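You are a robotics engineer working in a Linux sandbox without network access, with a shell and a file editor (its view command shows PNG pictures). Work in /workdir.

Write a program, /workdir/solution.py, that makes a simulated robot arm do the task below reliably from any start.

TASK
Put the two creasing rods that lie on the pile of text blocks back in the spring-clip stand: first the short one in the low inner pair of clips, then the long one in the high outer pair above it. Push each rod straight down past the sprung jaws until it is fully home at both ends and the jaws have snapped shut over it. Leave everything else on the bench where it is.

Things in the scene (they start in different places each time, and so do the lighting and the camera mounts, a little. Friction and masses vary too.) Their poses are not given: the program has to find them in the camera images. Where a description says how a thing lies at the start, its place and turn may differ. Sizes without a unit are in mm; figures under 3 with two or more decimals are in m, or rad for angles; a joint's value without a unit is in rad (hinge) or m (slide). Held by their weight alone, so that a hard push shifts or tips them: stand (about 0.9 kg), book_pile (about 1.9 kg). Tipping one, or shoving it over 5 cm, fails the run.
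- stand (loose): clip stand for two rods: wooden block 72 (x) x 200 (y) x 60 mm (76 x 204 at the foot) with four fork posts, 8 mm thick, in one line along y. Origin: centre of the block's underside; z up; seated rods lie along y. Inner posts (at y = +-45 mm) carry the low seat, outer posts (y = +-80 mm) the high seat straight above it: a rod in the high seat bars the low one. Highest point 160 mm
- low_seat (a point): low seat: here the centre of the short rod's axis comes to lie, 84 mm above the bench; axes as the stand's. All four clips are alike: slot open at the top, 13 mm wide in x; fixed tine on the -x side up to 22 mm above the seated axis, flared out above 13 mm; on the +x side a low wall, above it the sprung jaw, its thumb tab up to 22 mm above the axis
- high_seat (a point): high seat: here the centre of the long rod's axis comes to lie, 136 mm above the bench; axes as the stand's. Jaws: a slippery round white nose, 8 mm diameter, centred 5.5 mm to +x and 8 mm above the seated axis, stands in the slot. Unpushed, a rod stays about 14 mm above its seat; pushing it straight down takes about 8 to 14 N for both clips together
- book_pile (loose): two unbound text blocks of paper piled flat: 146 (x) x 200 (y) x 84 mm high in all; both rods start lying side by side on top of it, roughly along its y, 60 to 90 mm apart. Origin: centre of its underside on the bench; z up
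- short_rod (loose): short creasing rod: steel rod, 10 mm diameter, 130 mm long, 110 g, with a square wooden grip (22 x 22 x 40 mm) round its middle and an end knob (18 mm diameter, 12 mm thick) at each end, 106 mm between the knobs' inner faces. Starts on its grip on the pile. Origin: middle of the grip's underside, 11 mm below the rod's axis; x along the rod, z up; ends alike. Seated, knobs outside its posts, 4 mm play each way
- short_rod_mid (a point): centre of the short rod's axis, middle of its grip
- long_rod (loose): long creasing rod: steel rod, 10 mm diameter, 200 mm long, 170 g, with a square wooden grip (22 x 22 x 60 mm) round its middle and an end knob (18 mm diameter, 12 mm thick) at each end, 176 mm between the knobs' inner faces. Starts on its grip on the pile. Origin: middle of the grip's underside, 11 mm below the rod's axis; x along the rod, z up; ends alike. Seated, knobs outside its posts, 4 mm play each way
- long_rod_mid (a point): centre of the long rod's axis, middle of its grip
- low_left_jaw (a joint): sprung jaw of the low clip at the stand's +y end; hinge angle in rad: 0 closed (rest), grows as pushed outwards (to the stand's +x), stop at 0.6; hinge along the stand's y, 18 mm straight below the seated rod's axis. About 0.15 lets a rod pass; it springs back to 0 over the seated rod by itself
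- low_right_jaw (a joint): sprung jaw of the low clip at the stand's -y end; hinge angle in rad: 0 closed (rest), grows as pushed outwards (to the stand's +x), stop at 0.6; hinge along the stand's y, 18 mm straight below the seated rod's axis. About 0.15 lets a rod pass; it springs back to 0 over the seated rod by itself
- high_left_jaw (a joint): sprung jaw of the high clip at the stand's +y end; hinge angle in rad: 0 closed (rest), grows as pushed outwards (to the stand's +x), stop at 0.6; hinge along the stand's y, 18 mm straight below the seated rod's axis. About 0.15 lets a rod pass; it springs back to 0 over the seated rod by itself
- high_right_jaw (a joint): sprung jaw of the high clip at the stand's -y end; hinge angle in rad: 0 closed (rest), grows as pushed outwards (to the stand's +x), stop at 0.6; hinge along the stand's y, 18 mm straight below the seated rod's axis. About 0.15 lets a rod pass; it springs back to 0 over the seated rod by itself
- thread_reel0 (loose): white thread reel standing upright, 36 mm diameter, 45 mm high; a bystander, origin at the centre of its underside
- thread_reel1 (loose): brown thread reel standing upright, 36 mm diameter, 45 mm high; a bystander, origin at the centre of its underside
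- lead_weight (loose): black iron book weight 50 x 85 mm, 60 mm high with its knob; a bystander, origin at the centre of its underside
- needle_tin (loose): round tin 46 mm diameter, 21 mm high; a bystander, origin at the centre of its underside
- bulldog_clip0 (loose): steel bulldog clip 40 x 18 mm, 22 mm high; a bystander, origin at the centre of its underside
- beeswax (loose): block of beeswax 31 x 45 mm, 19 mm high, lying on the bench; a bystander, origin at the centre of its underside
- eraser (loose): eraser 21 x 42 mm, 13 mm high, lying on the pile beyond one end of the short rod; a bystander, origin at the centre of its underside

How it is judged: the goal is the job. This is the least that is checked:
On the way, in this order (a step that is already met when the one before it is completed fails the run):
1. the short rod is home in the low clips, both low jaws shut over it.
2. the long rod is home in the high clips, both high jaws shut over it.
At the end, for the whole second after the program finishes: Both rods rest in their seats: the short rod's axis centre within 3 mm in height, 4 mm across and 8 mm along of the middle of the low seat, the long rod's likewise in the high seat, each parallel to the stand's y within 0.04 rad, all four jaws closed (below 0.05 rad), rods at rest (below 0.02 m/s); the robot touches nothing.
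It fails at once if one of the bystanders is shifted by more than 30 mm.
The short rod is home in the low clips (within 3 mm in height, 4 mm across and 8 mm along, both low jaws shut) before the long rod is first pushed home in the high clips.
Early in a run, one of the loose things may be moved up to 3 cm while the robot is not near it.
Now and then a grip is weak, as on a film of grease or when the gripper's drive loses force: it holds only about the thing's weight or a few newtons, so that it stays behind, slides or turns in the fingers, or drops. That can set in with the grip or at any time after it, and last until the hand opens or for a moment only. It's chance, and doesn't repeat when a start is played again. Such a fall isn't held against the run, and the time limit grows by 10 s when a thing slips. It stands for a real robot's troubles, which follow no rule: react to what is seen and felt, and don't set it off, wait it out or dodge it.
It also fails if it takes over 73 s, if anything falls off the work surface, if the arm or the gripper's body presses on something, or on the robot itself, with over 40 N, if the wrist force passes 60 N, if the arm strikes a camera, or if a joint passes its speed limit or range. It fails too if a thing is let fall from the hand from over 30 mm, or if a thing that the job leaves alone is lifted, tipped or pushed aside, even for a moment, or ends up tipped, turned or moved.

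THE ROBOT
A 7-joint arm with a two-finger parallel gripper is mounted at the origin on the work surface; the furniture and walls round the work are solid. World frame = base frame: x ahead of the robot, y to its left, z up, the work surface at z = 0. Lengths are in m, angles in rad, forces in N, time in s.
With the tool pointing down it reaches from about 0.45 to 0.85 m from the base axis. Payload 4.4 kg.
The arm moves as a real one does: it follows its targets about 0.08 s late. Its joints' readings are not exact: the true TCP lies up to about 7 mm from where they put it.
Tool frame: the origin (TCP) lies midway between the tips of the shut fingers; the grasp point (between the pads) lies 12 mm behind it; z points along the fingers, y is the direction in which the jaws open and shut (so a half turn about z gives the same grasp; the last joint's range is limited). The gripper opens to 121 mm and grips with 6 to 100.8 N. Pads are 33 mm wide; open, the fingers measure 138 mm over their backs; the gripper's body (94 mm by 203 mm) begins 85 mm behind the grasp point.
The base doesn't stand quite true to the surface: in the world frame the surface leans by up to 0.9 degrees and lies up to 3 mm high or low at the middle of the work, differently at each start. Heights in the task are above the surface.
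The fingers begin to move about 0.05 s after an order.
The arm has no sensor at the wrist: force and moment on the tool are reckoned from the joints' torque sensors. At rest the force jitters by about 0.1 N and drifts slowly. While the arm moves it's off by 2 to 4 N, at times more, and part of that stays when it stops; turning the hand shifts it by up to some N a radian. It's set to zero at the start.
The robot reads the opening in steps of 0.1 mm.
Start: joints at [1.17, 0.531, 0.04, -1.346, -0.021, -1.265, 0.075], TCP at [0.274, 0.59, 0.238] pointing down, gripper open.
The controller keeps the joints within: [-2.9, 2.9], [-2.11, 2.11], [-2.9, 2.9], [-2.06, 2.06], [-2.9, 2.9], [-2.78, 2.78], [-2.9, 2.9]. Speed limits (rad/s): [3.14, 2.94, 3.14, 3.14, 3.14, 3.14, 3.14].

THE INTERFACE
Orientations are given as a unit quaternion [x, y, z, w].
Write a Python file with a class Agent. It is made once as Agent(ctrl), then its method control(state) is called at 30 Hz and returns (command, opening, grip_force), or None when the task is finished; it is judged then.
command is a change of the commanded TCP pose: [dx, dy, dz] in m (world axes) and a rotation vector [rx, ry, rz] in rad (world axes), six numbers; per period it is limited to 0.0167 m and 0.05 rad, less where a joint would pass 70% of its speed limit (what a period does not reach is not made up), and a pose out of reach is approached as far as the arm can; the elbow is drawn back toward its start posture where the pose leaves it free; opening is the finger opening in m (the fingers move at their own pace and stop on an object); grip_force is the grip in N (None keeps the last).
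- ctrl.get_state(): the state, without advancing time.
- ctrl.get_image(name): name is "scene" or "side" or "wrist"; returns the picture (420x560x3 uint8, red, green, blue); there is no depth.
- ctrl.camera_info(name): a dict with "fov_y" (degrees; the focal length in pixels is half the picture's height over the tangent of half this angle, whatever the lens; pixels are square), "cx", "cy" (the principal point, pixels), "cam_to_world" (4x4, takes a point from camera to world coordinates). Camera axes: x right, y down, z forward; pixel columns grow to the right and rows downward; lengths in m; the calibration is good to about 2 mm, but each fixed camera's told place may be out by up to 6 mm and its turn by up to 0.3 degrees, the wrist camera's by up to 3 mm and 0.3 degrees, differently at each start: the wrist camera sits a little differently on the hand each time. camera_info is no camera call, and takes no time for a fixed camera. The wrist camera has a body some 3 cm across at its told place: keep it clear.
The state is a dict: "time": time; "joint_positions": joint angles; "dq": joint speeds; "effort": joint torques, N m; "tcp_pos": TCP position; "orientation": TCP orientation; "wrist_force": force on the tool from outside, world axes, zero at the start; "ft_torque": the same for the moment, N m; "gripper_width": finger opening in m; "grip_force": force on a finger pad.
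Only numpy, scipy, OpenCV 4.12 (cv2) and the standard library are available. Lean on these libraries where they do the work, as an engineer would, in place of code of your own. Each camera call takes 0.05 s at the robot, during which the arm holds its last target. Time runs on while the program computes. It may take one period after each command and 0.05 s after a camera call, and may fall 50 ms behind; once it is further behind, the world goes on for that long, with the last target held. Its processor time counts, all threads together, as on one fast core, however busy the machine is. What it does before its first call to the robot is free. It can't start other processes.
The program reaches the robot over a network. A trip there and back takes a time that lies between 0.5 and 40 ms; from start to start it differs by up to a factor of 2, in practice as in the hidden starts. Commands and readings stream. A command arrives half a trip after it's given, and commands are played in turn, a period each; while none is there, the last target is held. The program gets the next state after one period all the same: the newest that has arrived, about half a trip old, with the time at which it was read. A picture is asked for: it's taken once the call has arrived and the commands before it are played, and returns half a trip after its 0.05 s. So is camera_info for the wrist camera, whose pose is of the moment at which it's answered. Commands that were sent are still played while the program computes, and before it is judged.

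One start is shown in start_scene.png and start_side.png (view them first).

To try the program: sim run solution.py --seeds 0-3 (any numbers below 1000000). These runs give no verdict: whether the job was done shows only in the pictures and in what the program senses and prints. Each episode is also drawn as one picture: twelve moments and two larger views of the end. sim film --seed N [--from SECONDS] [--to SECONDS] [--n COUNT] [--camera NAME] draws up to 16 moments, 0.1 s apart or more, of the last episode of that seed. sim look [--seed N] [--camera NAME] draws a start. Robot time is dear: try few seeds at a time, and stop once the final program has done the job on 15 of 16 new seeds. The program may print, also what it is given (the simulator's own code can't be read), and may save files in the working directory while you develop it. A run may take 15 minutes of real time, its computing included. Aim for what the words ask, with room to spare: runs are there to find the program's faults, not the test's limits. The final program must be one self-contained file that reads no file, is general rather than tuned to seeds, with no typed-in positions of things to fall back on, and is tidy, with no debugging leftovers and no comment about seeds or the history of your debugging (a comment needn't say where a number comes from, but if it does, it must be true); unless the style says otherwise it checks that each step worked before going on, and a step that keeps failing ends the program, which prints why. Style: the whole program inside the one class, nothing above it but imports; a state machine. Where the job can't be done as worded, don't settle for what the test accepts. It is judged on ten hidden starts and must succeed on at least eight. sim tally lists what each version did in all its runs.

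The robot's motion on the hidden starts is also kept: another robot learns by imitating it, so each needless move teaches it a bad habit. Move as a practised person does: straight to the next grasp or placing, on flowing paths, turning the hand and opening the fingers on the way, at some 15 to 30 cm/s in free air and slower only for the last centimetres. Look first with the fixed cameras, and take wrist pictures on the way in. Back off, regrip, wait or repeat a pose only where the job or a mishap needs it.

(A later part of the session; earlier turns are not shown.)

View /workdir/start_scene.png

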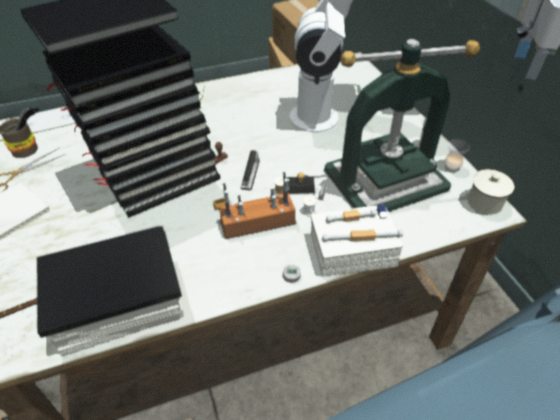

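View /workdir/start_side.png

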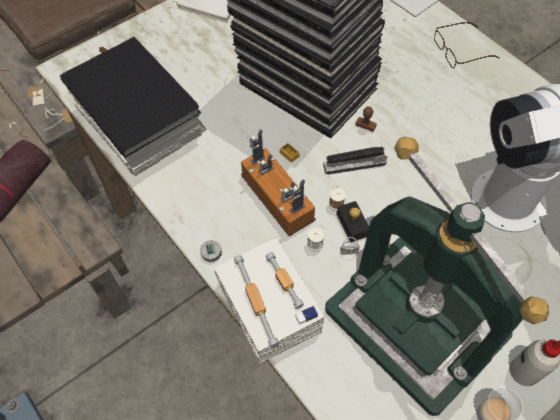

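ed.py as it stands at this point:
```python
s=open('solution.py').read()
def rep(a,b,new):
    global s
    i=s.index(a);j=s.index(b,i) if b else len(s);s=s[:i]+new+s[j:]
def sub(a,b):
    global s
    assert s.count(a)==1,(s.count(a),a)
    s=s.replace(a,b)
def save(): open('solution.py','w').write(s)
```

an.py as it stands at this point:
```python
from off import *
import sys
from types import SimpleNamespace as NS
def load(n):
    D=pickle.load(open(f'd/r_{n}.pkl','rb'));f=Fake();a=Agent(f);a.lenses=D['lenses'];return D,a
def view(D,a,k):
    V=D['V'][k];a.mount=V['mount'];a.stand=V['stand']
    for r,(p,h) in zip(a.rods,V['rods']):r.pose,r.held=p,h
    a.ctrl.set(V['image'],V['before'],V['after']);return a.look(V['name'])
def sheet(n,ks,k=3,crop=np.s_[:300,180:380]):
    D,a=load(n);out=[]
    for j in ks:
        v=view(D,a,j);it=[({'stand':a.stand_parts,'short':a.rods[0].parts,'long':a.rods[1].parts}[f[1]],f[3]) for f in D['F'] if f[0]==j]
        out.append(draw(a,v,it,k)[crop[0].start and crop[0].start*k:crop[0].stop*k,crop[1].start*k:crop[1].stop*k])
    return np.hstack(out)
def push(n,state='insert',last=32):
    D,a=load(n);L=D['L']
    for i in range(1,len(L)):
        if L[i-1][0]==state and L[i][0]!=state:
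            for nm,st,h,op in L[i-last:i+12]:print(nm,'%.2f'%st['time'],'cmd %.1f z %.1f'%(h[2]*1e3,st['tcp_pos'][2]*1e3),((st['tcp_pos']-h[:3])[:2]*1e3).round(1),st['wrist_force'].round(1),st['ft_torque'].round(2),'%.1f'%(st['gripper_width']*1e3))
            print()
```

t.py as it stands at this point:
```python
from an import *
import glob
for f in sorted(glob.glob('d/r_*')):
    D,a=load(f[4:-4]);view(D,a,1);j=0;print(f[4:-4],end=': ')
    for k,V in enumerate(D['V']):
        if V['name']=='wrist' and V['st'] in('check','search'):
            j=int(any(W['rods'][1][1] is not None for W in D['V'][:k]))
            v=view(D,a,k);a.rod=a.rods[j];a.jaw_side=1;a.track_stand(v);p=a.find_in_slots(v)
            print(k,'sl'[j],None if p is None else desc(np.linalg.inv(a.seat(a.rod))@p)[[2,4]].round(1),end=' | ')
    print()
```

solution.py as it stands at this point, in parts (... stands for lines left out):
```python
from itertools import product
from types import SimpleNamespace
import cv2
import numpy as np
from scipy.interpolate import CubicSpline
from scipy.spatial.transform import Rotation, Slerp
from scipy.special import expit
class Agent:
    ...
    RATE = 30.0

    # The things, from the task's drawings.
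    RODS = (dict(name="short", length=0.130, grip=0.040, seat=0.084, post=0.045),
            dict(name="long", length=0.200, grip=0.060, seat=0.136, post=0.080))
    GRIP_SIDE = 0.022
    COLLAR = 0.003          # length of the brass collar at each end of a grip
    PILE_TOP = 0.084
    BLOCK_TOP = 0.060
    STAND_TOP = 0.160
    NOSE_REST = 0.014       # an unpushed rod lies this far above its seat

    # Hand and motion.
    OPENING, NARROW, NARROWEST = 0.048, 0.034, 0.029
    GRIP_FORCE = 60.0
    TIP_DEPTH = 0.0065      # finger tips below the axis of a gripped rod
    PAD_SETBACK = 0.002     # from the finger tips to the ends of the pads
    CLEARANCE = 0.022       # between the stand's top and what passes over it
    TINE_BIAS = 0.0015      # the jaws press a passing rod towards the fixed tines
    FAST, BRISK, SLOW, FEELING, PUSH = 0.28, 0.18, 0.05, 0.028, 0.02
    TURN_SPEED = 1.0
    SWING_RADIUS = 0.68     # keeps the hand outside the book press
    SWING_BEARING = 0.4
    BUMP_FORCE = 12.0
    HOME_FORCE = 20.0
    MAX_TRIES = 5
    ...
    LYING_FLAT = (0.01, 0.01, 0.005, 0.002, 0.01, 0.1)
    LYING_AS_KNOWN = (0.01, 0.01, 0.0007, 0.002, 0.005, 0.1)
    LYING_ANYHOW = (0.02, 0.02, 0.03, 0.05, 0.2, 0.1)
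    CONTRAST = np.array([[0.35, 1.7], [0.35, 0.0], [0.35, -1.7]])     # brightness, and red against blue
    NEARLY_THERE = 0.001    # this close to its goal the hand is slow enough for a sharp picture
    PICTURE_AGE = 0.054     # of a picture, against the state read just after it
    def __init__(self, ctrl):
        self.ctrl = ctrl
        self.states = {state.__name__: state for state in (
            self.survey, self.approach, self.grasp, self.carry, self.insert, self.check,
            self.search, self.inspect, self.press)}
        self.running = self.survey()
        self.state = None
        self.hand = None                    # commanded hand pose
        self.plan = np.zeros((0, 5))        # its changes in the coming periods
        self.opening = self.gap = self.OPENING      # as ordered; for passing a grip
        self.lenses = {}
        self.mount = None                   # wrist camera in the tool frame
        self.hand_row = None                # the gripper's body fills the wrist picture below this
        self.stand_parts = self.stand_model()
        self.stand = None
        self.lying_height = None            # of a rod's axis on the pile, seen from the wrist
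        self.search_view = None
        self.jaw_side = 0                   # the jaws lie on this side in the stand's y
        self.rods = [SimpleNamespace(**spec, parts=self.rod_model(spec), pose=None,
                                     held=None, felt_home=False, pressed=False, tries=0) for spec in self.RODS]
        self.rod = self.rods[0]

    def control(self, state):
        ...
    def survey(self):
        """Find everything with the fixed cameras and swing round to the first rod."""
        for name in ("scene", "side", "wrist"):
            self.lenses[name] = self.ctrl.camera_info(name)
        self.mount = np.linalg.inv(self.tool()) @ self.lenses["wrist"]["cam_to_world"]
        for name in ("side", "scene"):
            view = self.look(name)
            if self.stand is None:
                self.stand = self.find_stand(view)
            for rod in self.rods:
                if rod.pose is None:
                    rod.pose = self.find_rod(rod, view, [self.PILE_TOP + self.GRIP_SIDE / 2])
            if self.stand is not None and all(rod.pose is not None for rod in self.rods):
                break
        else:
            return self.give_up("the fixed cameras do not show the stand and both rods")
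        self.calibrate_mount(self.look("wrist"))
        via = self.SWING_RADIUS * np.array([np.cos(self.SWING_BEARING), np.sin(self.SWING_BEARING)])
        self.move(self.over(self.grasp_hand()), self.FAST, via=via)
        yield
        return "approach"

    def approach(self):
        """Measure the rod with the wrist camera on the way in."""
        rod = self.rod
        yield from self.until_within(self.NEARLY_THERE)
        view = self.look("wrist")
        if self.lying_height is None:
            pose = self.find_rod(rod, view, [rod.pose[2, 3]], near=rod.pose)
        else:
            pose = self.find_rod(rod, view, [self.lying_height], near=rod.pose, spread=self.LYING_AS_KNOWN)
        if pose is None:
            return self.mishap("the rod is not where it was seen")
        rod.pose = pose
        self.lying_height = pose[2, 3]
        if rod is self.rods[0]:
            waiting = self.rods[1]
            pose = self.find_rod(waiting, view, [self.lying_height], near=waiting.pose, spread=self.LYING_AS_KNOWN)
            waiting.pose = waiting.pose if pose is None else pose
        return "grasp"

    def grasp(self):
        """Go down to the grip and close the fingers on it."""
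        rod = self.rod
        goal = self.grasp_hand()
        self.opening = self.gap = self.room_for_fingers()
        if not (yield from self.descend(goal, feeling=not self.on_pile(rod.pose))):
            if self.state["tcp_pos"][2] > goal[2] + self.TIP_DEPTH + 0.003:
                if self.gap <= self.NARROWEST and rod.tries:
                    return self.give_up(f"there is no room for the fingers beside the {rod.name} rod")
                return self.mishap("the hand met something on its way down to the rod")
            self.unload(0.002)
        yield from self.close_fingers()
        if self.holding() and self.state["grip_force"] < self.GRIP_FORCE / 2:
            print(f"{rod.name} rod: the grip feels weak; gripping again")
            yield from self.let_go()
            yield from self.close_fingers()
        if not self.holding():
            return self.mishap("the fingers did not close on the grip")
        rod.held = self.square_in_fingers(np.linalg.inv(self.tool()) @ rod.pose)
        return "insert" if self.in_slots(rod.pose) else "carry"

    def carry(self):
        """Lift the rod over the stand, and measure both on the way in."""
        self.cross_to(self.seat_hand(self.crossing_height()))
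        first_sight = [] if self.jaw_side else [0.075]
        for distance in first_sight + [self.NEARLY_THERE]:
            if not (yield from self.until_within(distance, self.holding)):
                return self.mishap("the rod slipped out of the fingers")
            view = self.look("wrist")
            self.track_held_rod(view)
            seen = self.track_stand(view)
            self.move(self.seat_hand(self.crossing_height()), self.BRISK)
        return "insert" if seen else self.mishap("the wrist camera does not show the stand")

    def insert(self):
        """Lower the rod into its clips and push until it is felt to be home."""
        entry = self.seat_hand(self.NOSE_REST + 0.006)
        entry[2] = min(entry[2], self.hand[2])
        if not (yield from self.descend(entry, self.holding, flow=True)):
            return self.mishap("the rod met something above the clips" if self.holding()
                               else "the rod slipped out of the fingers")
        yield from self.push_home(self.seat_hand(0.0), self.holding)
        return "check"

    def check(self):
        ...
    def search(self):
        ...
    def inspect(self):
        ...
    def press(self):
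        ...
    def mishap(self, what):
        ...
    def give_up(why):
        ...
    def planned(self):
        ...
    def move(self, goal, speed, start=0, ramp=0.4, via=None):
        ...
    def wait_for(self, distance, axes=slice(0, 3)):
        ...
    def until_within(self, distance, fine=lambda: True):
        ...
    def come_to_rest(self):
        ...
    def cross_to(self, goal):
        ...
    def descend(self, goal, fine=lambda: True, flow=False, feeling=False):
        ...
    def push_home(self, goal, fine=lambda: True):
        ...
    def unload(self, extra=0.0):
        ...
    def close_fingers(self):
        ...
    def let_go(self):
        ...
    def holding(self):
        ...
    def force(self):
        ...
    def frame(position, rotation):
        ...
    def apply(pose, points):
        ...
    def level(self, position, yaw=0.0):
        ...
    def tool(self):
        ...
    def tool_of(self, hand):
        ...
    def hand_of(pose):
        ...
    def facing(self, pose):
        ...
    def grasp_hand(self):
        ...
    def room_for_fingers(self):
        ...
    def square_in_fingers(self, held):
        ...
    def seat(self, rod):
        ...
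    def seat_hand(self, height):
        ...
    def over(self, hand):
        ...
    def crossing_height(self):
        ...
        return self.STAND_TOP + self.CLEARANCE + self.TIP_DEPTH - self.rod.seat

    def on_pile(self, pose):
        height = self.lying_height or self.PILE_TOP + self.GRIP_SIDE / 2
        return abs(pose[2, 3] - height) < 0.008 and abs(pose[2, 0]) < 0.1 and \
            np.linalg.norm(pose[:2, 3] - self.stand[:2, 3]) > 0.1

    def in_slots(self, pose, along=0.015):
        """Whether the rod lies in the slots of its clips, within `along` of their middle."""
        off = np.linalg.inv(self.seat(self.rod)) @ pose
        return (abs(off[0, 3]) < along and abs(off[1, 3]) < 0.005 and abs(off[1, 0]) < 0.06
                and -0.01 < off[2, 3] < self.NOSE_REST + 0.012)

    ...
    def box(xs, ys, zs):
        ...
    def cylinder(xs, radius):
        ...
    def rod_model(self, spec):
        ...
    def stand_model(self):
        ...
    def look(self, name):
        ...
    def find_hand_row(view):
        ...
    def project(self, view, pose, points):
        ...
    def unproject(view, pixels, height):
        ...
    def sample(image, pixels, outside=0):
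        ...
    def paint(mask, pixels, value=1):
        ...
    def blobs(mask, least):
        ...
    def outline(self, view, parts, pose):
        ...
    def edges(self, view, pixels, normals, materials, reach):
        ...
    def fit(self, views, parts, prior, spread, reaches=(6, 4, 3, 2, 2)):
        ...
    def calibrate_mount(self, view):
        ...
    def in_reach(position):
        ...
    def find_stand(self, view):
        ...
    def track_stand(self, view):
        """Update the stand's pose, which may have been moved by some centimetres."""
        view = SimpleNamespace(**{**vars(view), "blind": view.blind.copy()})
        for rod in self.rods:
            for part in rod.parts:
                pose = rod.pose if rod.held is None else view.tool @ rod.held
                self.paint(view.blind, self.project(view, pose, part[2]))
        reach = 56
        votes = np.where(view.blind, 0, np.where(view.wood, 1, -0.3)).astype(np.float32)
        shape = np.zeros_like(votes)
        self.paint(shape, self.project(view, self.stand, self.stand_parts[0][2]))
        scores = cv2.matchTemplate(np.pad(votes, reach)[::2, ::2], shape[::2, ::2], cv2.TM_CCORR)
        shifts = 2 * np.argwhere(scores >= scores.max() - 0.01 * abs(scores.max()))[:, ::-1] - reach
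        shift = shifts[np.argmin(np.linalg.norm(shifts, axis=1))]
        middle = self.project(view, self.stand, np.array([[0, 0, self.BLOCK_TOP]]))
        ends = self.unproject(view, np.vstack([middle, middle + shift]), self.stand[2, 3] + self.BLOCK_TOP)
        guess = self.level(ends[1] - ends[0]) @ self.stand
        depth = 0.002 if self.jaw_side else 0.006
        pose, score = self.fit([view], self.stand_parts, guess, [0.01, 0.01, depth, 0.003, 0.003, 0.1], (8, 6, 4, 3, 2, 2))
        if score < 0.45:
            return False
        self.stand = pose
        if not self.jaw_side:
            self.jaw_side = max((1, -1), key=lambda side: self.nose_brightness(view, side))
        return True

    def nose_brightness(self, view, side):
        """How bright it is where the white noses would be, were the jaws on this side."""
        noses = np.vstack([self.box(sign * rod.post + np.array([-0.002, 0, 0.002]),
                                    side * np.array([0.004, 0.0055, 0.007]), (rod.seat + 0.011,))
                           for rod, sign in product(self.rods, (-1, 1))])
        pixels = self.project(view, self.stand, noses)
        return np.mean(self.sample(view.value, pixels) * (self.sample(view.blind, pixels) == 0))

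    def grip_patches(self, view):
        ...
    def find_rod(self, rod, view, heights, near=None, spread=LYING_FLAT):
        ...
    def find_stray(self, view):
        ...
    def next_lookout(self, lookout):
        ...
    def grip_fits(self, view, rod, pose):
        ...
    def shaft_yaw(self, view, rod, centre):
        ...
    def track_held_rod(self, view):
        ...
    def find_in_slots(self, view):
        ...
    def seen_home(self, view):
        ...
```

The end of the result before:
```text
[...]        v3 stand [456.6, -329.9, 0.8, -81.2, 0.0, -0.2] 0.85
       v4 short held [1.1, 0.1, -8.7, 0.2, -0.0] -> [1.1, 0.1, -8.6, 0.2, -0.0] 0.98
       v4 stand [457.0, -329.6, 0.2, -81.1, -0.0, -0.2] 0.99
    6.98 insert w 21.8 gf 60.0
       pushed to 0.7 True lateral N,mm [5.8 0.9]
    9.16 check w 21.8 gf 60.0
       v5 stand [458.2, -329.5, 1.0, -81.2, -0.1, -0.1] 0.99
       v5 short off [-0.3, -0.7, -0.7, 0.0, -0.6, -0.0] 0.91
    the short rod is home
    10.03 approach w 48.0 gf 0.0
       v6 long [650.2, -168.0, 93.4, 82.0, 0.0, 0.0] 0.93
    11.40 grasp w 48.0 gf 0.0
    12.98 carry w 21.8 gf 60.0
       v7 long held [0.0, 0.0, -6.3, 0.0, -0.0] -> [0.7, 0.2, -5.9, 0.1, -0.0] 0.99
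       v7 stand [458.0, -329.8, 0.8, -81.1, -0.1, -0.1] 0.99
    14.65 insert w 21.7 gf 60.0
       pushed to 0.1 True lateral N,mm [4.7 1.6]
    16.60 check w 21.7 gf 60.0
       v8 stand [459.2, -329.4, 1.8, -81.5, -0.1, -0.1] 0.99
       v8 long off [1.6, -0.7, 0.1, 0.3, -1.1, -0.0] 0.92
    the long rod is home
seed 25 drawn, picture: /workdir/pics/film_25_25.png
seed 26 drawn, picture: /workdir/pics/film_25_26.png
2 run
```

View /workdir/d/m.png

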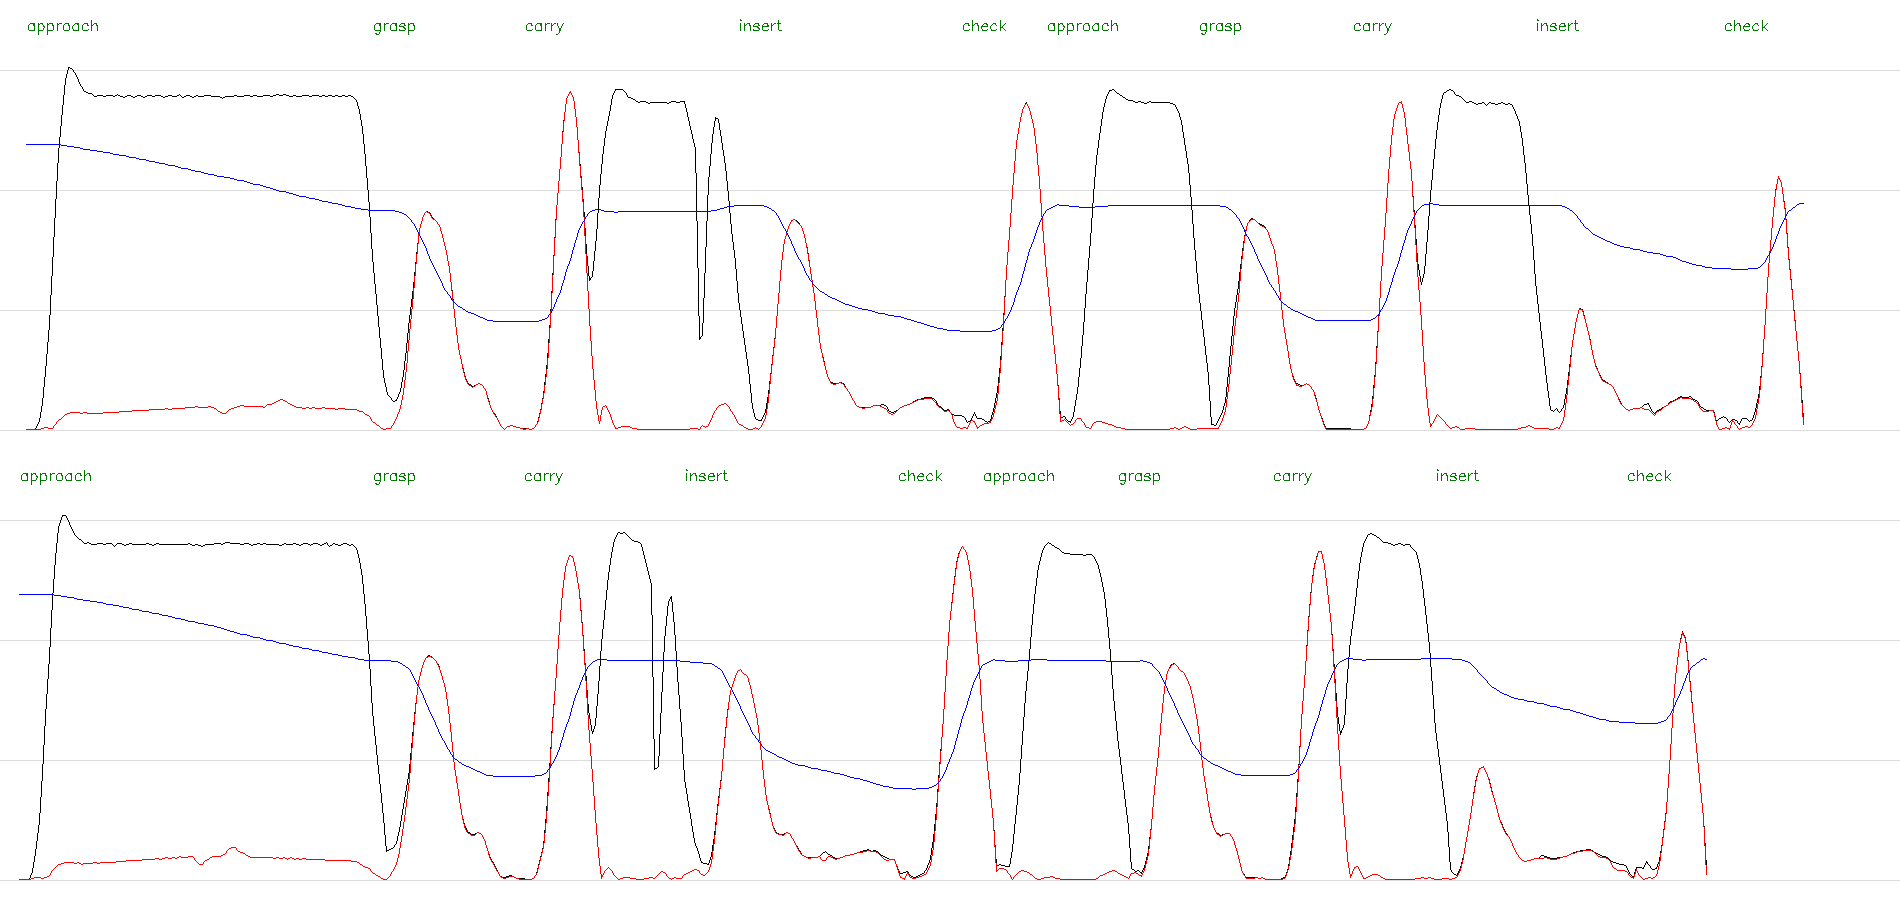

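```bash
cd /workdir; python3 - <<'E'
from ed import *
rep('    def carry(self','    def insert','''    def carry(self):
        """Lift the rod over the stand, and measure the one against the other on arriving."""
        self.cross_to(self.seat_hand(self.crossing_height()))
        for _ in range(3):
            if not (yield from self.until_within(self.NEARLY_THERE, self.holding)):
                return self.mishap("the rod slipped out of the fingers")
            view = self.look("wrist")
            self.track_held_rod(view)
            if not self.track_stand(view):
                break
            goal = self.seat_hand(self.crossing_height())
            if np.linalg.norm((goal - self.planned())[:2]) < 0.015:
                return "insert"
            self.move(goal, self.BRISK)
        return self.mishap("the wrist camera does not show where the stand is")

''')
sub('''            self.unload(0.002)
''','''            self.unload(0.002)
        self.opening = 0.0
        yield
        if not self.jaw_side:
            self.track_stand(self.look("side"))
''')
sub('''        """Go down to the grip and close the fingers on it."""''','''        """Go down to the grip and close the fingers on it. While they close the first
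        time, see whether the stand is still where it was."""''')
rep('        depth = 0.002 if','    def nose_brightness','''        depth = 0.0005 if view.name != "wrist" else 0.002 if self.jaw_side else 0.004
        pose, score = self.fit([view], self.stand_parts, guess, [0.01, 0.01, depth, 0.003, 0.003, 0.1],
                               (8, 6, 4, 3, 2, 2))
        if score < 0.45:
            return False
        self.stand = pose
        overhead = np.linalg.norm(view.tool[:2, 3] - pose[:2, 3]) < 0.03
        if overhead and view.name == "wrist" and not self.jaw_side:
            self.jaw_side = max((1, -1), key=lambda side: self.nose_brightness(view, side))
        return True

''')
sub('''        if self.lying_height is None:
            pose = self.find_rod(rod, view, [rod.pose[2, 3]], near=rod.pose)
        else:
            pose = self.find_rod(rod, view, [self.lying_height], near=rod.pose, spread=self.LYING_AS_KNOWN)
''','''        spread = self.LYING_FLAT if self.lying_height is None else self.LYING_AS_KNOWN
        pose = self.find_rod(rod, view, [self.lying_height or self.ON_PILE], near=rod.pose, spread=spread)
''')
sub('''        self.lying_height = pose[2, 3]
''','''        self.lying_height = pose[2, 3]
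        if not self.jaw_side:
            self.stand[2, 3] = self.lying_height - self.ON_PILE
''')
sub('''    BLOCK_TOP =''','''    ON_PILE = PILE_TOP + GRIP_SIDE / 2      # height of a rod's axis at the start
    BLOCK_TOP =''')
sub('[self.PILE_TOP + self.GRIP_SIDE / 2]','[self.ON_PILE]')
rep('        height = self.lying_height or self.PILE','    def in_slots','''        """Whether a rod lies flat at the pile's height, and not on the stand."""
        return (abs(pose[2, 3] - (self.lying_height or self.ON_PILE)) < 0.008 and abs(pose[2, 0]) < 0.1
                and np.linalg.norm(pose[:2, 3] - self.stand[:2, 3]) > 0.1)

''')
sub('''# the jaws lie on this side in the stand's y''','''# their side in the stand's y; 0 until seen from above''')
save()
E
cat > t.py <<'E'
from an import *
import glob
for f in sorted(glob.glob('d/r_*')):
    D,a=load(f[4:-4]);view(D,a,1);sts=[V['st'] for V in D['V']]
    if sts[2:6]!=['approach','carry','carry','check']:continue
    out=[]
    for dz in(-.005,.005):
        v=view(D,a,4);z=D['V'][6]['stand'][2,3];a.stand=D['V'][2]['stand'].copy();a.stand[2,3]=z+dz;a.jaw_side=0;ok=a.track_stand(v)
        out.append((ok,a.jaw_side,((a.stand-D['V'][5]['stand'])[:2,3]*1e3).round(1),round((a.stand[2,3]-z)*1e3,1)))
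    print(out,a.nose_brightness(v,1).round(),a.nose_brightness(v,-1).round())
cv2.imwrite('d/m.png',sheet('97469_16229',[2],3,np.s_[:300,150:450]))
E
python3 t.py | sed 's/np.float64//g;s/array//g'; cat solution.py
```

View /workdir/d/m.png

```text
[(True, 1, ([ 0.1, -0. ]), (-1.1)), (True, 1, ([ 0.1, -0.1]), (1.1))] 114.0 100.0
[(True, 1, ([-0.2, -0. ]), (-2.6)), (True, 1, ([-0.3, -0. ]), (-0.0))] 76.0 79.0
[(True, 1, ([-0.1,  0.4]), (-0.6)), (True, 1, ([-0.2,  0.4]), (1.8))] 74.0 63.0
[(True, 1, ([-0.1,  0.4]), (-0.3)), (True, 1, ([-0.1,  0.4]), (1.7))] 70.0 41.0
[(True, 1, ([-0.2, -0.1]), (-1.2)), (True, 1, ([-0.2, -0.1]), (1.0))] 77.0 66.0
[(True, 1, ([-0.2, -0.1]), (-2.8)), (True, 1, ([-0. , -0.2]), (-0.4))] 108.0 65.0
[(True, 1, ([-0. ,  0.1]), (-1.2)), (True, 1, ([-0.1,  0. ]), (1.1))] 84.0 73.0
[(True, 1, ([0. , 0.2]), (-2.0)), (True, 1, ([-0. ,  0.1]), (0.3))] 98.0 66.0
[(True, 1, ([0.1, 0.3]), (-2.5)), (True, 1, ([0.1, 0.2]), (-0.1))] 89.0 67.0
[(True, 1, ([-0., -0.]), (-1.1)), (True, 1, ([-0.,  0.]), (1.1))] 93.0 64.0
[(True, 1, ([0.1, 0. ]), (-2.0)), (True, 1, ([ 0.2, -0. ]), (-0.3))] 91.0 80.0
[(True, 1, ([-0.3, -0.3]), (-0.3)), (True, 1, ([-0.2, -0.3]), (1.9))] 91.0 79.0
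[(True, 1, ([ 0., -0.]), (-2.6)), (True, 1, ([ 0.1, -0.1]), (-0.3))] 85.0 71.0
[(True, 1, ([0.1, 0.1]), (-1.8)), (True, 1, ([0.1, 0.1]), (0.5))] 75.0 68.0
[(True, 1, ([-0.2,  0.2]), (-1.3)), (True, 1, ([-0.1,  0.1]), (1.3))] 73.0 62.0
[(True, 1, ([0. , 0.1]), (-1.0)), (True, 1, ([0.1, 0.1]), (1.2))] 98.0 93.0
[(True, 1, ([-0. ,  0.1]), (-1.3)), (True, 1, ([-0.,  0.]), (-0.2))] 81.0 73.0
from itertools import product
from types import SimpleNamespace

import cv2
import numpy as np
from scipy.interpolate import CubicSpline
from scipy.spatial.transform import Rotation, Slerp
from scipy.special import expit


class Agent:
    """Puts the short and then the long creasing rod into the spring-clip stand.

    A state machine: each state is a generator that yields once per control
    period and returns the name of the next state.

        survey -> approach -> grasp -> carry -> insert -> check -> (next rod)

    A mishap leads to `search`, and from there to `press` if the rod lies in the
    mouths of its clips, or else to `inspect` and a new grasp.

    Things are found by fitting the outlines of their models to colour edges.
    Poses are 4x4 matrices. A rod's frame lies at the middle of its axis and the
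    stand's under its middle; both have x along the rods and z up. A hand pose is
    [x, y, z, yaw, pitch] of the TCP with the fingers down.
    """

    RATE = 30.0

    # The things, from the task's drawings.
    RODS = (dict(name="short", length=0.130, grip=0.040, seat=0.084, post=0.045),
            dict(name="long", length=0.200, grip=0.060, seat=0.136, post=0.080))
    GRIP_SIDE = 0.022
    COLLAR = 0.003          # length of the brass collar at each end of a grip
    PILE_TOP = 0.084
    ON_PILE = PILE_TOP + GRIP_SIDE / 2      # height of a rod's axis at the start
    BLOCK_TOP = 0.060
    STAND_TOP = 0.160
    NOSE_REST = 0.014       # an unpushed rod lies this far above its seat

    # Hand and motion.
    OPENING, NARROW, NARROWEST = 0.048, 0.034, 0.029
    GRIP_FORCE = 60.0
    TIP_DEPTH = 0.0065      # finger tips below the axis of a gripped rod
    PAD_SETBACK = 0.002     # from the finger tips to the ends of the pads
    CLEARANCE = 0.022       # between the stand's top and what passes over it
    TINE_BIAS = 0.0015      # the jaws press a passing rod towards the fixed tines
    FAST, BRISK, SLOW, FEELING, PUSH = 0.28, 0.18, 0.05, 0.028, 0.02
    TURN_SPEED = 1.0
    SWING_RADIUS = 0.68     # keeps the hand outside the book press
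    SWING_BEARING = 0.4
    BUMP_FORCE = 12.0
    HOME_FORCE = 20.0
    MAX_TRIES = 5

    # Cameras. The spreads say how far a rod may be from a guess at it, in shifts and turns.
    LYING_FLAT = (0.01, 0.01, 0.005, 0.002, 0.01, 0.1)
    LYING_AS_KNOWN = (0.01, 0.01, 0.0007, 0.002, 0.005, 0.1)
    LYING_ANYHOW = (0.02, 0.02, 0.03, 0.05, 0.2, 0.1)
    CONTRAST = np.array([[0.35, 1.7], [0.35, 0.0], [0.35, -1.7]])     # brightness, and red against blue
    NEARLY_THERE = 0.001    # this close to its goal the hand is slow enough for a sharp picture
    PICTURE_AGE = 0.054     # of a picture, against the state read just after it

    def __init__(self, ctrl):
        self.ctrl = ctrl
        self.states = {state.__name__: state for state in (
            self.survey, self.approach, self.grasp, self.carry, self.insert, self.check,
            self.search, self.inspect, self.press)}
        self.running = self.survey()
        self.state = None
        self.hand = None                    # commanded hand pose
        self.plan = np.zeros((0, 5))        # its changes in the coming periods
        self.opening = self.gap = self.OPENING      # as ordered; for passing a grip
        self.lenses = {}
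        self.mount = None                   # wrist camera in the tool frame
        self.hand_row = None                # the gripper's body fills the wrist picture below this
        self.stand_parts = self.stand_model()
        self.stand = None
        self.lying_height = None            # of a rod's axis on the pile, seen from the wrist
        self.search_view = None
        self.jaw_side = 0                   # their side in the stand's y; 0 until seen from above
        self.rods = [SimpleNamespace(**spec, parts=self.rod_model(spec), pose=None,
                                     held=None, felt_home=False, pressed=False, tries=0) for spec in self.RODS]
        self.rod = self.rods[0]

    def control(self, state):
        self.state = state
        if self.hand is None:
            self.hand = self.hand_of(self.tool())
        while True:
            try:
                next(self.running)
                break
            except StopIteration as end:
                if end.value is None:
                    return None
                self.running = self.states[end.value]()
        before = self.tool_of(self.hand)
        if len(self.plan):
            self.hand, self.plan = self.hand + self.plan[0], self.plan[1:]
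        after = self.tool_of(self.hand)
        turn = Rotation.from_matrix(after[:3, :3] @ before[:3, :3].T).as_rotvec()
        return np.r_[after[:3, 3] - before[:3, 3], turn], self.opening, self.GRIP_FORCE

    # ------------------------------------------------------------------ states

    def survey(self):
        """Find everything with the fixed cameras and swing round to the first rod."""
        for name in ("scene", "side", "wrist"):
            self.lenses[name] = self.ctrl.camera_info(name)
        self.mount = np.linalg.inv(self.tool()) @ self.lenses["wrist"]["cam_to_world"]
        for name in ("side", "scene"):
            view = self.look(name)
            if self.stand is None:
                self.stand = self.find_stand(view)
            for rod in self.rods:
                if rod.pose is None:
                    rod.pose = self.find_rod(rod, view, [self.ON_PILE])
            if self.stand is not None and all(rod.pose is not None for rod in self.rods):
                break
        else:
            return self.give_up("the fixed cameras do not show the stand and both rods")
        self.calibrate_mount(self.look("wrist"))
        via = self.SWING_RADIUS * np.array([np.cos(self.SWING_BEARING), np.sin(self.SWING_BEARING)])
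        self.move(self.over(self.grasp_hand()), self.FAST, via=via)
        yield
        return "approach"

    def approach(self):
        """Measure the rod with the wrist camera on the way in."""
        rod = self.rod
        yield from self.until_within(self.NEARLY_THERE)
        view = self.look("wrist")
        spread = self.LYING_FLAT if self.lying_height is None else self.LYING_AS_KNOWN
        pose = self.find_rod(rod, view, [self.lying_height or self.ON_PILE], near=rod.pose, spread=spread)
        if pose is None:
            return self.mishap("the rod is not where it was seen")
        rod.pose = pose
        self.lying_height = pose[2, 3]
        if not self.jaw_side:
            self.stand[2, 3] = self.lying_height - self.ON_PILE
        if rod is self.rods[0]:
            waiting = self.rods[1]
            pose = self.find_rod(waiting, view, [self.lying_height], near=waiting.pose, spread=self.LYING_AS_KNOWN)
            waiting.pose = waiting.pose if pose is None else pose
        return "grasp"

    def grasp(self):
        """Go down to the grip and close the fingers on it. While they close the first
        time, see whether the stand is still where it was."""
        rod = self.rod
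        goal = self.grasp_hand()
        self.opening = self.gap = self.room_for_fingers()
        if not (yield from self.descend(goal, feeling=not self.on_pile(rod.pose))):
            if self.state["tcp_pos"][2] > goal[2] + self.TIP_DEPTH + 0.003:
                if self.gap <= self.NARROWEST and rod.tries:
                    return self.give_up(f"there is no room for the fingers beside the {rod.name} rod")
                return self.mishap("the hand met something on its way down to the rod")
            self.unload(0.002)
        self.opening = 0.0
        yield
        if not self.jaw_side:
            self.track_stand(self.look("side"))
        yield from self.close_fingers()
        if self.holding() and self.state["grip_force"] < self.GRIP_FORCE / 2:
            print(f"{rod.name} rod: the grip feels weak; gripping again")
            yield from self.let_go()
            yield from self.close_fingers()
        if not self.holding():
            return self.mishap("the fingers did not close on the grip")
        rod.held = self.square_in_fingers(np.linalg.inv(self.tool()) @ rod.pose)
        return "insert" if self.in_slots(rod.pose) else "carry"

    def carry(self):
        """Lift the rod over the stand, and measure the one against the other on arriving."""
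        self.cross_to(self.seat_hand(self.crossing_height()))
        for _ in range(3):
            if not (yield from self.until_within(self.NEARLY_THERE, self.holding)):
                return self.mishap("the rod slipped out of the fingers")
            view = self.look("wrist")
            self.track_held_rod(view)
            if not self.track_stand(view):
                break
            goal = self.seat_hand(self.crossing_height())
            if np.linalg.norm((goal - self.planned())[:2]) < 0.015:
                return "insert"
            self.move(goal, self.BRISK)
        return self.mishap("the wrist camera does not show where the stand is")

    def insert(self):
        """Lower the rod into its clips and push until it is felt to be home."""
        entry = self.seat_hand(self.NOSE_REST + 0.006)
        entry[2] = min(entry[2], self.hand[2])
        if not (yield from self.descend(entry, self.holding, flow=True)):
            return self.mishap("the rod met something above the clips" if self.holding()
                               else "the rod slipped out of the fingers")
        yield from self.push_home(self.seat_hand(0.0), self.holding)
        return "check"

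    def check(self):
        """Let go, rise, and see whether the rod lies in its seat."""
        rod = self.rod
        yield from self.let_go()
        self.move(self.over(self.hand), self.FAST)
        yield from self.until_within(self.NEARLY_THERE)
        view = self.look("wrist")
        rod.pose = self.seat(rod)
        self.track_stand(view)
        if not rod.felt_home:
            return self.mishap("the rod was not felt to reach its seat")
        if not (rod.pressed or self.seen_home(view)):
            return self.mishap("the rod is not seen to lie in its seat")
        print(f"the {rod.name} rod is home")
        if rod is self.rods[-1]:
            yield from self.until_within(0.0)
            return None
        self.rod = self.rods[1]
        self.opening = self.OPENING
        self.cross_to(self.over(self.grasp_hand()))
        return "approach"

    def search(self):
        """After a mishap: let go, rise and find the rod again, wherever it lies."""
        rod = self.rod
        yield from self.let_go()
        lookout = self.over(np.r_[self.planned()[:4], 0.0])
        for _ in range(3):
            self.cross_to(lookout)
            yield from self.until_within(0.03)
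            self.opening = self.OPENING
            yield from self.come_to_rest()
            view = self.search_view = self.look("wrist")
            self.track_stand(view)
            pose = self.find_in_slots(view)
            if pose is None:
                pose = self.find_stray(view)
            if pose is not None:
                break
            lookout = self.next_lookout(lookout)
        else:
            return self.give_up(f"the {rod.name} rod is nowhere to be seen")
        rod.pose = pose
        if self.in_slots(pose, along=0.0045):
            return "press"
        if not self.on_pile(pose):
            return "inspect"
        self.cross_to(self.over(self.grasp_hand()))
        return "approach"

    def inspect(self):
        """A fallen rod may lie at any height and slant: measure it again from close by."""
        rod = self.rod
        near = self.grasp_hand()
        off_stand = np.abs(self.apply(np.linalg.inv(self.stand), near[:3]))
        beside_stand = off_stand[0] < 0.13 and off_stand[1] < 0.07
        tallest = self.STAND_TOP if beside_stand else self.PILE_TOP + self.GRIP_SIDE
        near[2] = max(near[2] + 0.04, self.stand[2, 3] + tallest + 0.012)
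        self.cross_to(np.r_[near[:2], max(near[2], self.over(near)[2]), near[3:]])
        yield from self.until_within(0.008)
        if not (yield from self.descend(near)):
            return self.mishap("the hand met something above the rod")
        yield from self.come_to_rest()
        view = self.look("wrist")
        pose = self.find_rod(rod, view, [rod.pose[2, 3]], near=rod.pose, spread=self.LYING_ANYHOW)
        if pose is None:
            return self.mishap("the rod is not where it was seen")
        both, score = self.fit([view, self.search_view], rod.parts, pose, self.LYING_ANYHOW, (8, 6, 4, 3, 2, 2))
        rod.pose = both if score > 0.5 else pose
        return "grasp"

    def press(self):
        """Push a rod that lies in the mouths of its clips home with the shut fingertips."""
        goal = self.hand_of(self.seat(self.rod) @ self.level(
            [0, -self.jaw_side * self.TINE_BIAS, self.GRIP_SIDE / 2]))
        self.opening = 0.0
        self.move(self.over(goal), self.BRISK)
        yield from self.close_fingers()
        if not (yield from self.descend(goal + [0, 0, self.NOSE_REST + 0.006, 0, 0], flow=True)):
            return self.mishap("the fingertips met something above the rod")
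        yield from self.push_home(goal)
        self.rod.pressed = self.rod.felt_home
        self.move(self.planned() + [0, 0, 0.01, 0, 0], self.BRISK, ramp=0.2)
        yield from self.until_within(0.001)
        return "check"

    def mishap(self, what):
        """Brake, count the failure and name the state that deals with it."""
        self.plan = self.plan[:6] * np.linspace(0.9, 0.1, 6)[:len(self.plan), None]
        rod = self.rod
        rod.tries += 1
        if rod.tries >= self.MAX_TRIES:
< truncated lines 309-616 >
...[np.zeros((0, 2))], [np.zeros(0, int)]
        for index, (material, _, model) in enumerate(parts):
            if material is not None:
                ring = np.r_[hulls[index], hulls[index][0]]
                sides = np.diff(corners[index][ring], axis=0)
                lengths = np.linalg.norm(sides, axis=1) + 1e-6
                arc = np.r_[0, np.cumsum(lengths)]
                at = np.arange(1.0, arc[-1], max(2.0, arc[-1] / 200))
                side = np.searchsorted(arc, at) - 1
                share = ((at - arc[side]) / lengths[side])[:, None]
                points.append(model[ring[side]] * (1 - share) + model[ring[side + 1]] * share)
                normals.append(sides[side][:, ::-1] * [1, -1] / lengths[side, None])
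                owners.append(np.full(len(at), index))
        points, normals, owners = map(np.concatenate, (points, normals, owners))
        pixels = self.project(view, pose, points)
        materials = np.array([str(part[0]) for part in parts])
        eye = self.apply(np.linalg.inv(pose), view.pose[:3, 3])[0]
        ranks = np.array([layer - max(model[:, 0].min() - eye, eye - model[:, 0].max(), 0)
                          for _, layer, model in parts])
        keep = self.sample(view.blind, pixels, outside=1) == 0
        for index, hull in enumerate(hulls):
            polygon = corners[index][hull]
            outward = (np.roll(polygon, -1, axis=0) - polygon)[:, ::-1] * [1, -1]
            outward /= np.linalg.norm(outward, axis=1, keepdims=True) + 1e-6
            inside = (pixels @ outward.T - (polygon * outward).sum(1)).max(1, initial=-np.inf) < 1.0
            keep &= ~(inside & (owners != index) & ((ranks[owners] < ranks[index]) | (materials[owners] == materials[index])))
        return points[keep], normals[keep], owners[keep]

    def edges(self, view, pixels, normals, materials, reach):
        """Offset along each normal to the best edge of its material, and that edge's strength."""
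        steps = np.arange(-reach - 2, reach + 2.01, 0.5)
        lines = (pixels[:, None] + steps[:, None] * normals[:, None]).astype(np.float32)
        colour = cv2.remap(view.image, lines, None, cv2.INTER_LINEAR)
        change = np.linalg.norm((colour[:, 5:-3] - colour[:, 3:-5]) @ self.CONTRAST, axis=2)
        inner, outer = np.s_[:, :-8], np.s_[:, 8:]
        blueness = np.log((colour[..., 2] + 8) / (colour[..., 0] + 8))
        wood, pad, paleness = (self.sample(plane, lines) for plane in (view.wood, view.pad, view.paleness))
        gates = dict(steel=~wood[inner] * (0.25 + 0.75 * expit((blueness[inner] - blueness[outer] - 0.05) / 0.03)),
                     block=wood[inner] & ~wood[outer],
                     grip=wood[inner] & (~wood[outer] | (paleness[inner] > paleness[outer] + 0.06)),
                     pad=pad[inner] & ~pad[outer])
        gate = sum(gates[name] * (materials == name)[:, None] for name in gates)
        steps = steps[4:-4]
        peaks = (change[:, 1:-1] >= change[:, :-2]) & (change[:, 1:-1] > change[:, 2:])
        strength = peaks * gate[:, 1:-1] * np.clip((change[:, 1:-1] - 3) / 15, 0, 1)
        best = np.argmax(strength * change[:, 1:-1] ** 0.3 * np.exp(-(steps[1:-1] / reach) ** 2), axis=1)
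        rows = np.arange(len(best))
        left, top, right = (change[rows, best + k] for k in range(3))
        fine = np.clip((right - left) / (2 * (2 * top - left - right) + 1e-6), -0.5, 0.5)
        return steps[best + 1] + 0.5 * fine, strength[rows, best]

    def fit(self, views, parts, prior, spread, reaches=(6, 4, 3, 2, 2)):
        """Fit a model to the edges in the views, held to `prior` within `spread` (shifts
        and turns about the model's axes). Returns the pose and the share of a part's
        outline that lies on edges, averaged over the parts in sight.

        Blur and shadows swell or shrink an outline, which would pass for a change of
        distance, so a swelling each for wood and steel is fitted along with the pose."""
        pose, total = prior, np.zeros(8)
        stiffness = np.diag(1 / np.square([*spread, 0.4, 0.4]))
        for reach in reaches:
            normal, pull, hits = stiffness.copy(), -stiffness @ total, []
            for view in views:
                points, normals, owners = self.outline(view, parts, pose)
                if len(points) < 10:
                    continue
                materials = np.array([str(part[0]) for part in parts])[owners]
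                pixels = self.project(view, pose, points)
                offset, strength = self.edges(view, pixels, normals, materials, reach)
                nudges = [np.broadcast_to(axis, points.shape) for axis in np.eye(3)]
                nudges += [np.cross(axis, points) for axis in np.eye(3)]
                moved = self.project(view, pose, points + 1e-5 * np.array(nudges))
                slopes = np.vstack([((moved - pixels) * normals).sum(2) / 1e-5,
                                    materials == "steel", materials != "steel"])
                offset = offset - total[6:] @ slopes[6:]
                weight = 2 * strength / (1 + (offset / (0.35 * reach)) ** 2)
                normal += (slopes * weight) @ slopes.T
                pull += (slopes * weight) @ offset
                found = (strength > 0.15) & (abs(offset) < 1.2)
                hits += [found[owners == part].mean() for part in np.flatnonzero(np.bincount(owners) >= 7)]
            if not hits:
                return prior, 0.0
            total = total + np.linalg.solve(normal, pull)
            total[6:] = np.clip(total[6:], -0.7, 0.7)
            pose = prior @ self.frame(total[:3], Rotation.from_rotvec(total[3:6]))
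        return pose, np.mean(hits)

    def calibrate_mount(self, view):
        """Correct the wrist camera's told place by where it sees the blue pads' tips."""
        along = np.linspace(-0.012, 0.012, 25)
        points = np.vstack([self.box(along, (sign * view.width / 2,), (-self.PAD_SETBACK,)) for sign in (-1, 1)])
        normals = np.c_[-np.sign(points[:, 1]), np.zeros(len(points))]
        pixels = self.project(view, view.tool, points)
        offset, strength = self.edges(view, pixels, normals, np.full(len(points), "pad"), 12)
        good = strength > 0.5
        if min(good[:len(along)].sum(), good[len(along):].sum()) > 8:
            moved = self.project(view, view.tool, points + 1e-5 * np.eye(3)[1:, None])
            slopes = ((moved - pixels) * normals).sum(2) / 1e-5
            self.mount[1:3, 3] -= np.linalg.lstsq(slopes.T[good], offset[good], rcond=None)[0]

    @staticmethod
    def in_reach(position):
        return 0.3 < np.hypot(*position[:2]) < 0.9

    def find_stand(self, view):
        """The stand's pose from the patch of wood that best fits its model, or None."""
        best, best_score = None, 0.3
        for pixels in self.blobs(view.wood, 300):
            spots = self.unproject(view, pixels, 0.7 * self.BLOCK_TOP)[:, :2]
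            centre, size, angle = cv2.minAreaRect(spots.astype(np.float32))
            if self.in_reach(centre) and 0.14 < max(size) < 0.30 and 0.05 < min(size) < 0.17:
                guess = self.facing(self.level([*centre, 0], np.radians(angle + 90 * (size[1] > size[0]))))
                pose, score = self.fit([view], self.stand_parts[:1], guess, [0.03, 0.03, 0.001, 0.002, 0.002, 0.3],
                                       (10, 8, 6, 4, 3, 2))
                if score > best_score:
                    best, best_score = pose, score
        return best

    def track_stand(self, view):
        """Update the stand's pose, which may have been moved by some centimetres."""
        view = SimpleNamespace(**{**vars(view), "blind": view.blind.copy()})
        for rod in self.rods:
            for part in rod.parts:
                pose = rod.pose if rod.held is None else view.tool @ rod.held
                self.paint(view.blind, self.project(view, pose, part[2]))
        reach = 56
        votes = np.where(view.blind, 0, np.where(view.wood, 1, -0.3)).astype(np.float32)
        shape = np.zeros_like(votes)
        self.paint(shape, self.project(view, self.stand, self.stand_parts[0][2]))
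        scores = cv2.matchTemplate(np.pad(votes, reach)[::2, ::2], shape[::2, ::2], cv2.TM_CCORR)
        shifts = 2 * np.argwhere(scores >= scores.max() - 0.01 * abs(scores.max()))[:, ::-1] - reach
        shift = shifts[np.argmin(np.linalg.norm(shifts, axis=1))]
        middle = self.project(view, self.stand, np.array([[0, 0, self.BLOCK_TOP]]))
        ends = self.unproject(view, np.vstack([middle, middle + shift]), self.stand[2, 3] + self.BLOCK_TOP)
        guess = self.level(ends[1] - ends[0]) @ self.stand
        depth = 0.0005 if view.name != "wrist" else 0.002 if self.jaw_side else 0.004
        pose, score = self.fit([view], self.stand_parts, guess, [0.01, 0.01, depth, 0.003, 0.003, 0.1],
                               (8, 6, 4, 3, 2, 2))
        if score < 0.45:
            return False
        self.stand = pose
        overhead = np.linalg.norm(view.tool[:2, 3] - pose[:2, 3]) < 0.03
        if overhead and view.name == "wrist" and not self.jaw_side:
            self.jaw_side = max((1, -1), key=lambda side: self.nose_brightness(view, side))
        return True

    def nose_brightness(self, view, side):
        """How bright it is where the white noses would be, were the jaws on this side."""
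        noses = np.vstack([self.box(sign * rod.post + np.array([-0.002, 0, 0.002]),
                                    side * np.array([0.004, 0.0055, 0.007]), (rod.seat + 0.011,))
                           for rod, sign in product(self.rods, (-1, 1))])
        pixels = self.project(view, self.stand, noses)
        return np.mean(self.sample(view.value, pixels) * (self.sample(view.blind, pixels) == 0))

    def grip_patches(self, view):
        """Patches of wood, and of paler wood in front of the stand."""
        yield from self.blobs(view.wood, 30)
        if self.stand is not None:
            stand = np.zeros_like(view.blind)
            self.paint(stand, self.project(view, self.stand, self.stand_parts[0][2]))
            stand = view.wood & (stand > 0)
            if stand.any():
                pale = view.wood & (view.paleness > np.median(view.paleness[stand]) + 0.07)
                yield from (pixels for pixels in self.blobs(pale, 30) if self.sample(stand, pixels).any())

    def find_rod(self, rod, view, heights, near=None, spread=LYING_FLAT):
        """The rod's pose from the patch of wood that best fits its model, or None."""
        best, best_score = None, 0.6
        for pixels, height in product(self.grip_patches(view), heights):
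            spots = self.unproject(view, pixels, height)
            centre, size, _ = cv2.minAreaRect(spots[:, :2].astype(np.float32))
            if not (self.in_reach(centre) and 0.012 < min(size) < 0.045 and 0.02 < max(size) < rod.grip + 0.03):
                continue
            if near is not None and np.linalg.norm(near[:2, 3] - centre) > 0.055:
                continue
            guess = self.level([*centre, height], self.shaft_yaw(view, rod, np.r_[centre, height]))
            if self.grip_fits(view, rod, guess):
                pose, score = self.fit([view], rod.parts, guess, spread)
                if score > best_score:
                    best, best_score = self.facing(pose), score
        return best

    def find_stray(self, view):
        """The pose of a rod that may lie anywhere from the bench up to the stand's top, or None."""
        heights = self.stand[2, 3] + np.array([0.011, 0.05, 0.093, 0.14])
        return self.find_rod(self.rod, view, heights, spread=self.LYING_ANYHOW)

    def next_lookout(self, lookout):
        """A hand pose over where a fixed camera sees the rod, or else one with a wider view."""
        for name in ("side", "scene"):
            pose = self.find_stray(self.look(name))
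            if pose is not None and np.linalg.norm(pose[:2, 3] - lookout[:2]) > 0.02:
                return np.r_[pose[:2, 3], lookout[2] + 0.03, self.hand_of(pose)[3], 0.0]
        return lookout + [0, 0, 0.08, 0, 0]

    def grip_fits(self, view, rod, pose):
        """Whether the wood along the axis is as long as this rod's grip, not the other's."""
        along = np.arange(-rod.length / 2, rod.length / 2, 0.001)
        pixels = self.project(view, pose, self.box(along, (0,), (0,)))
        hidden = self.sample(view.blind, pixels, outside=1) > 0
        wood = self.sample(view.wood, pixels) & ~hidden
        sight = self.apply(np.linalg.inv(pose), view.pose[:3, 3])
        overhang = max(self.COLLAR, self.GRIP_SIDE / 2 * abs(sight[0]) / np.hypot(*sight[1:]))
        middle = abs(along) < rod.grip / 2 + 0.02
        excess = 0.001 * wood[middle].sum() - rod.grip - self.COLLAR - overhang
        return -0.01 - 0.001 * hidden[middle].sum() < excess < 0.009 and wood[~middle].mean() < 0.35

    def shaft_yaw(self, view, rod, centre):
        """The direction from the grip in which a narrow stripe stands out on both sides."""
        yaws = np.radians(np.arange(0, 180, 3))
        reach = np.linspace(rod.grip / 2 + 0.008, rod.length / 2 - 0.014, 8)
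        spots = self.box((-0.011, 0, 0.011), np.r_[-reach, reach], (0,))[:, [1, 0, 2]]
        turned = spots @ Rotation.from_euler("z", yaws).as_matrix().transpose(0, 2, 1)
        pixels = self.project(view, self.level(centre), turned).reshape(len(yaws), 3, -1, 2)
        left, middle, right = self.sample(view.image, pixels).transpose(1, 0, 2, 3)
        contrast = np.minimum(np.linalg.norm(middle - left, axis=2), np.linalg.norm(middle - right, axis=2))
        grey = middle[..., 2] > 0.9 * middle[..., 0]
        hidden = self.sample(view.blind, pixels[:, 1], outside=1) > 0
        return yaws[np.argmax((np.minimum(contrast, 40) * grey * ~hidden).sum(1))]

    def track_held_rod(self, view):
        """Measure how the rod sits in the fingers; it may have slid or turned in them."""
        rod = self.rod
        spread = [0.004, 0.0003, 0.004, 0.002, 0.002, 0.003]
        pose, score = self.fit([view], rod.parts, view.tool @ rod.held, spread, (8, 5, 3, 2, 2))
        if score > 0.45:
            rod.held = np.linalg.inv(view.tool) @ pose

    def find_in_slots(self, view):
        """The rod's pose if it lies in its clips, whether home or on the jaws, or None."""
        pose = self.seat(self.rod) @ self.level([0, 0, self.NOSE_REST / 2])
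        pose, score = self.fit([view], self.rod.parts, pose, [0.005, 0.003, 0.012, 0.002, 0.05, 0.02],
                               (8, 6, 4, 3, 2, 2))
        return pose if score > 0.65 and self.in_slots(pose) and self.grip_fits(view, self.rod, pose) else None

    def seen_home(self, view):
        pose = self.find_in_slots(view)
        if pose is None:
            return False
        off = np.linalg.inv(self.seat(self.rod)) @ pose
        higher_end = off[2, 3] + abs(off[2, 0]) * self.rod.post
        return abs(off[0, 3]) < 0.007 and abs(off[1, 3]) < 0.0035 and higher_end < 0.0065
```

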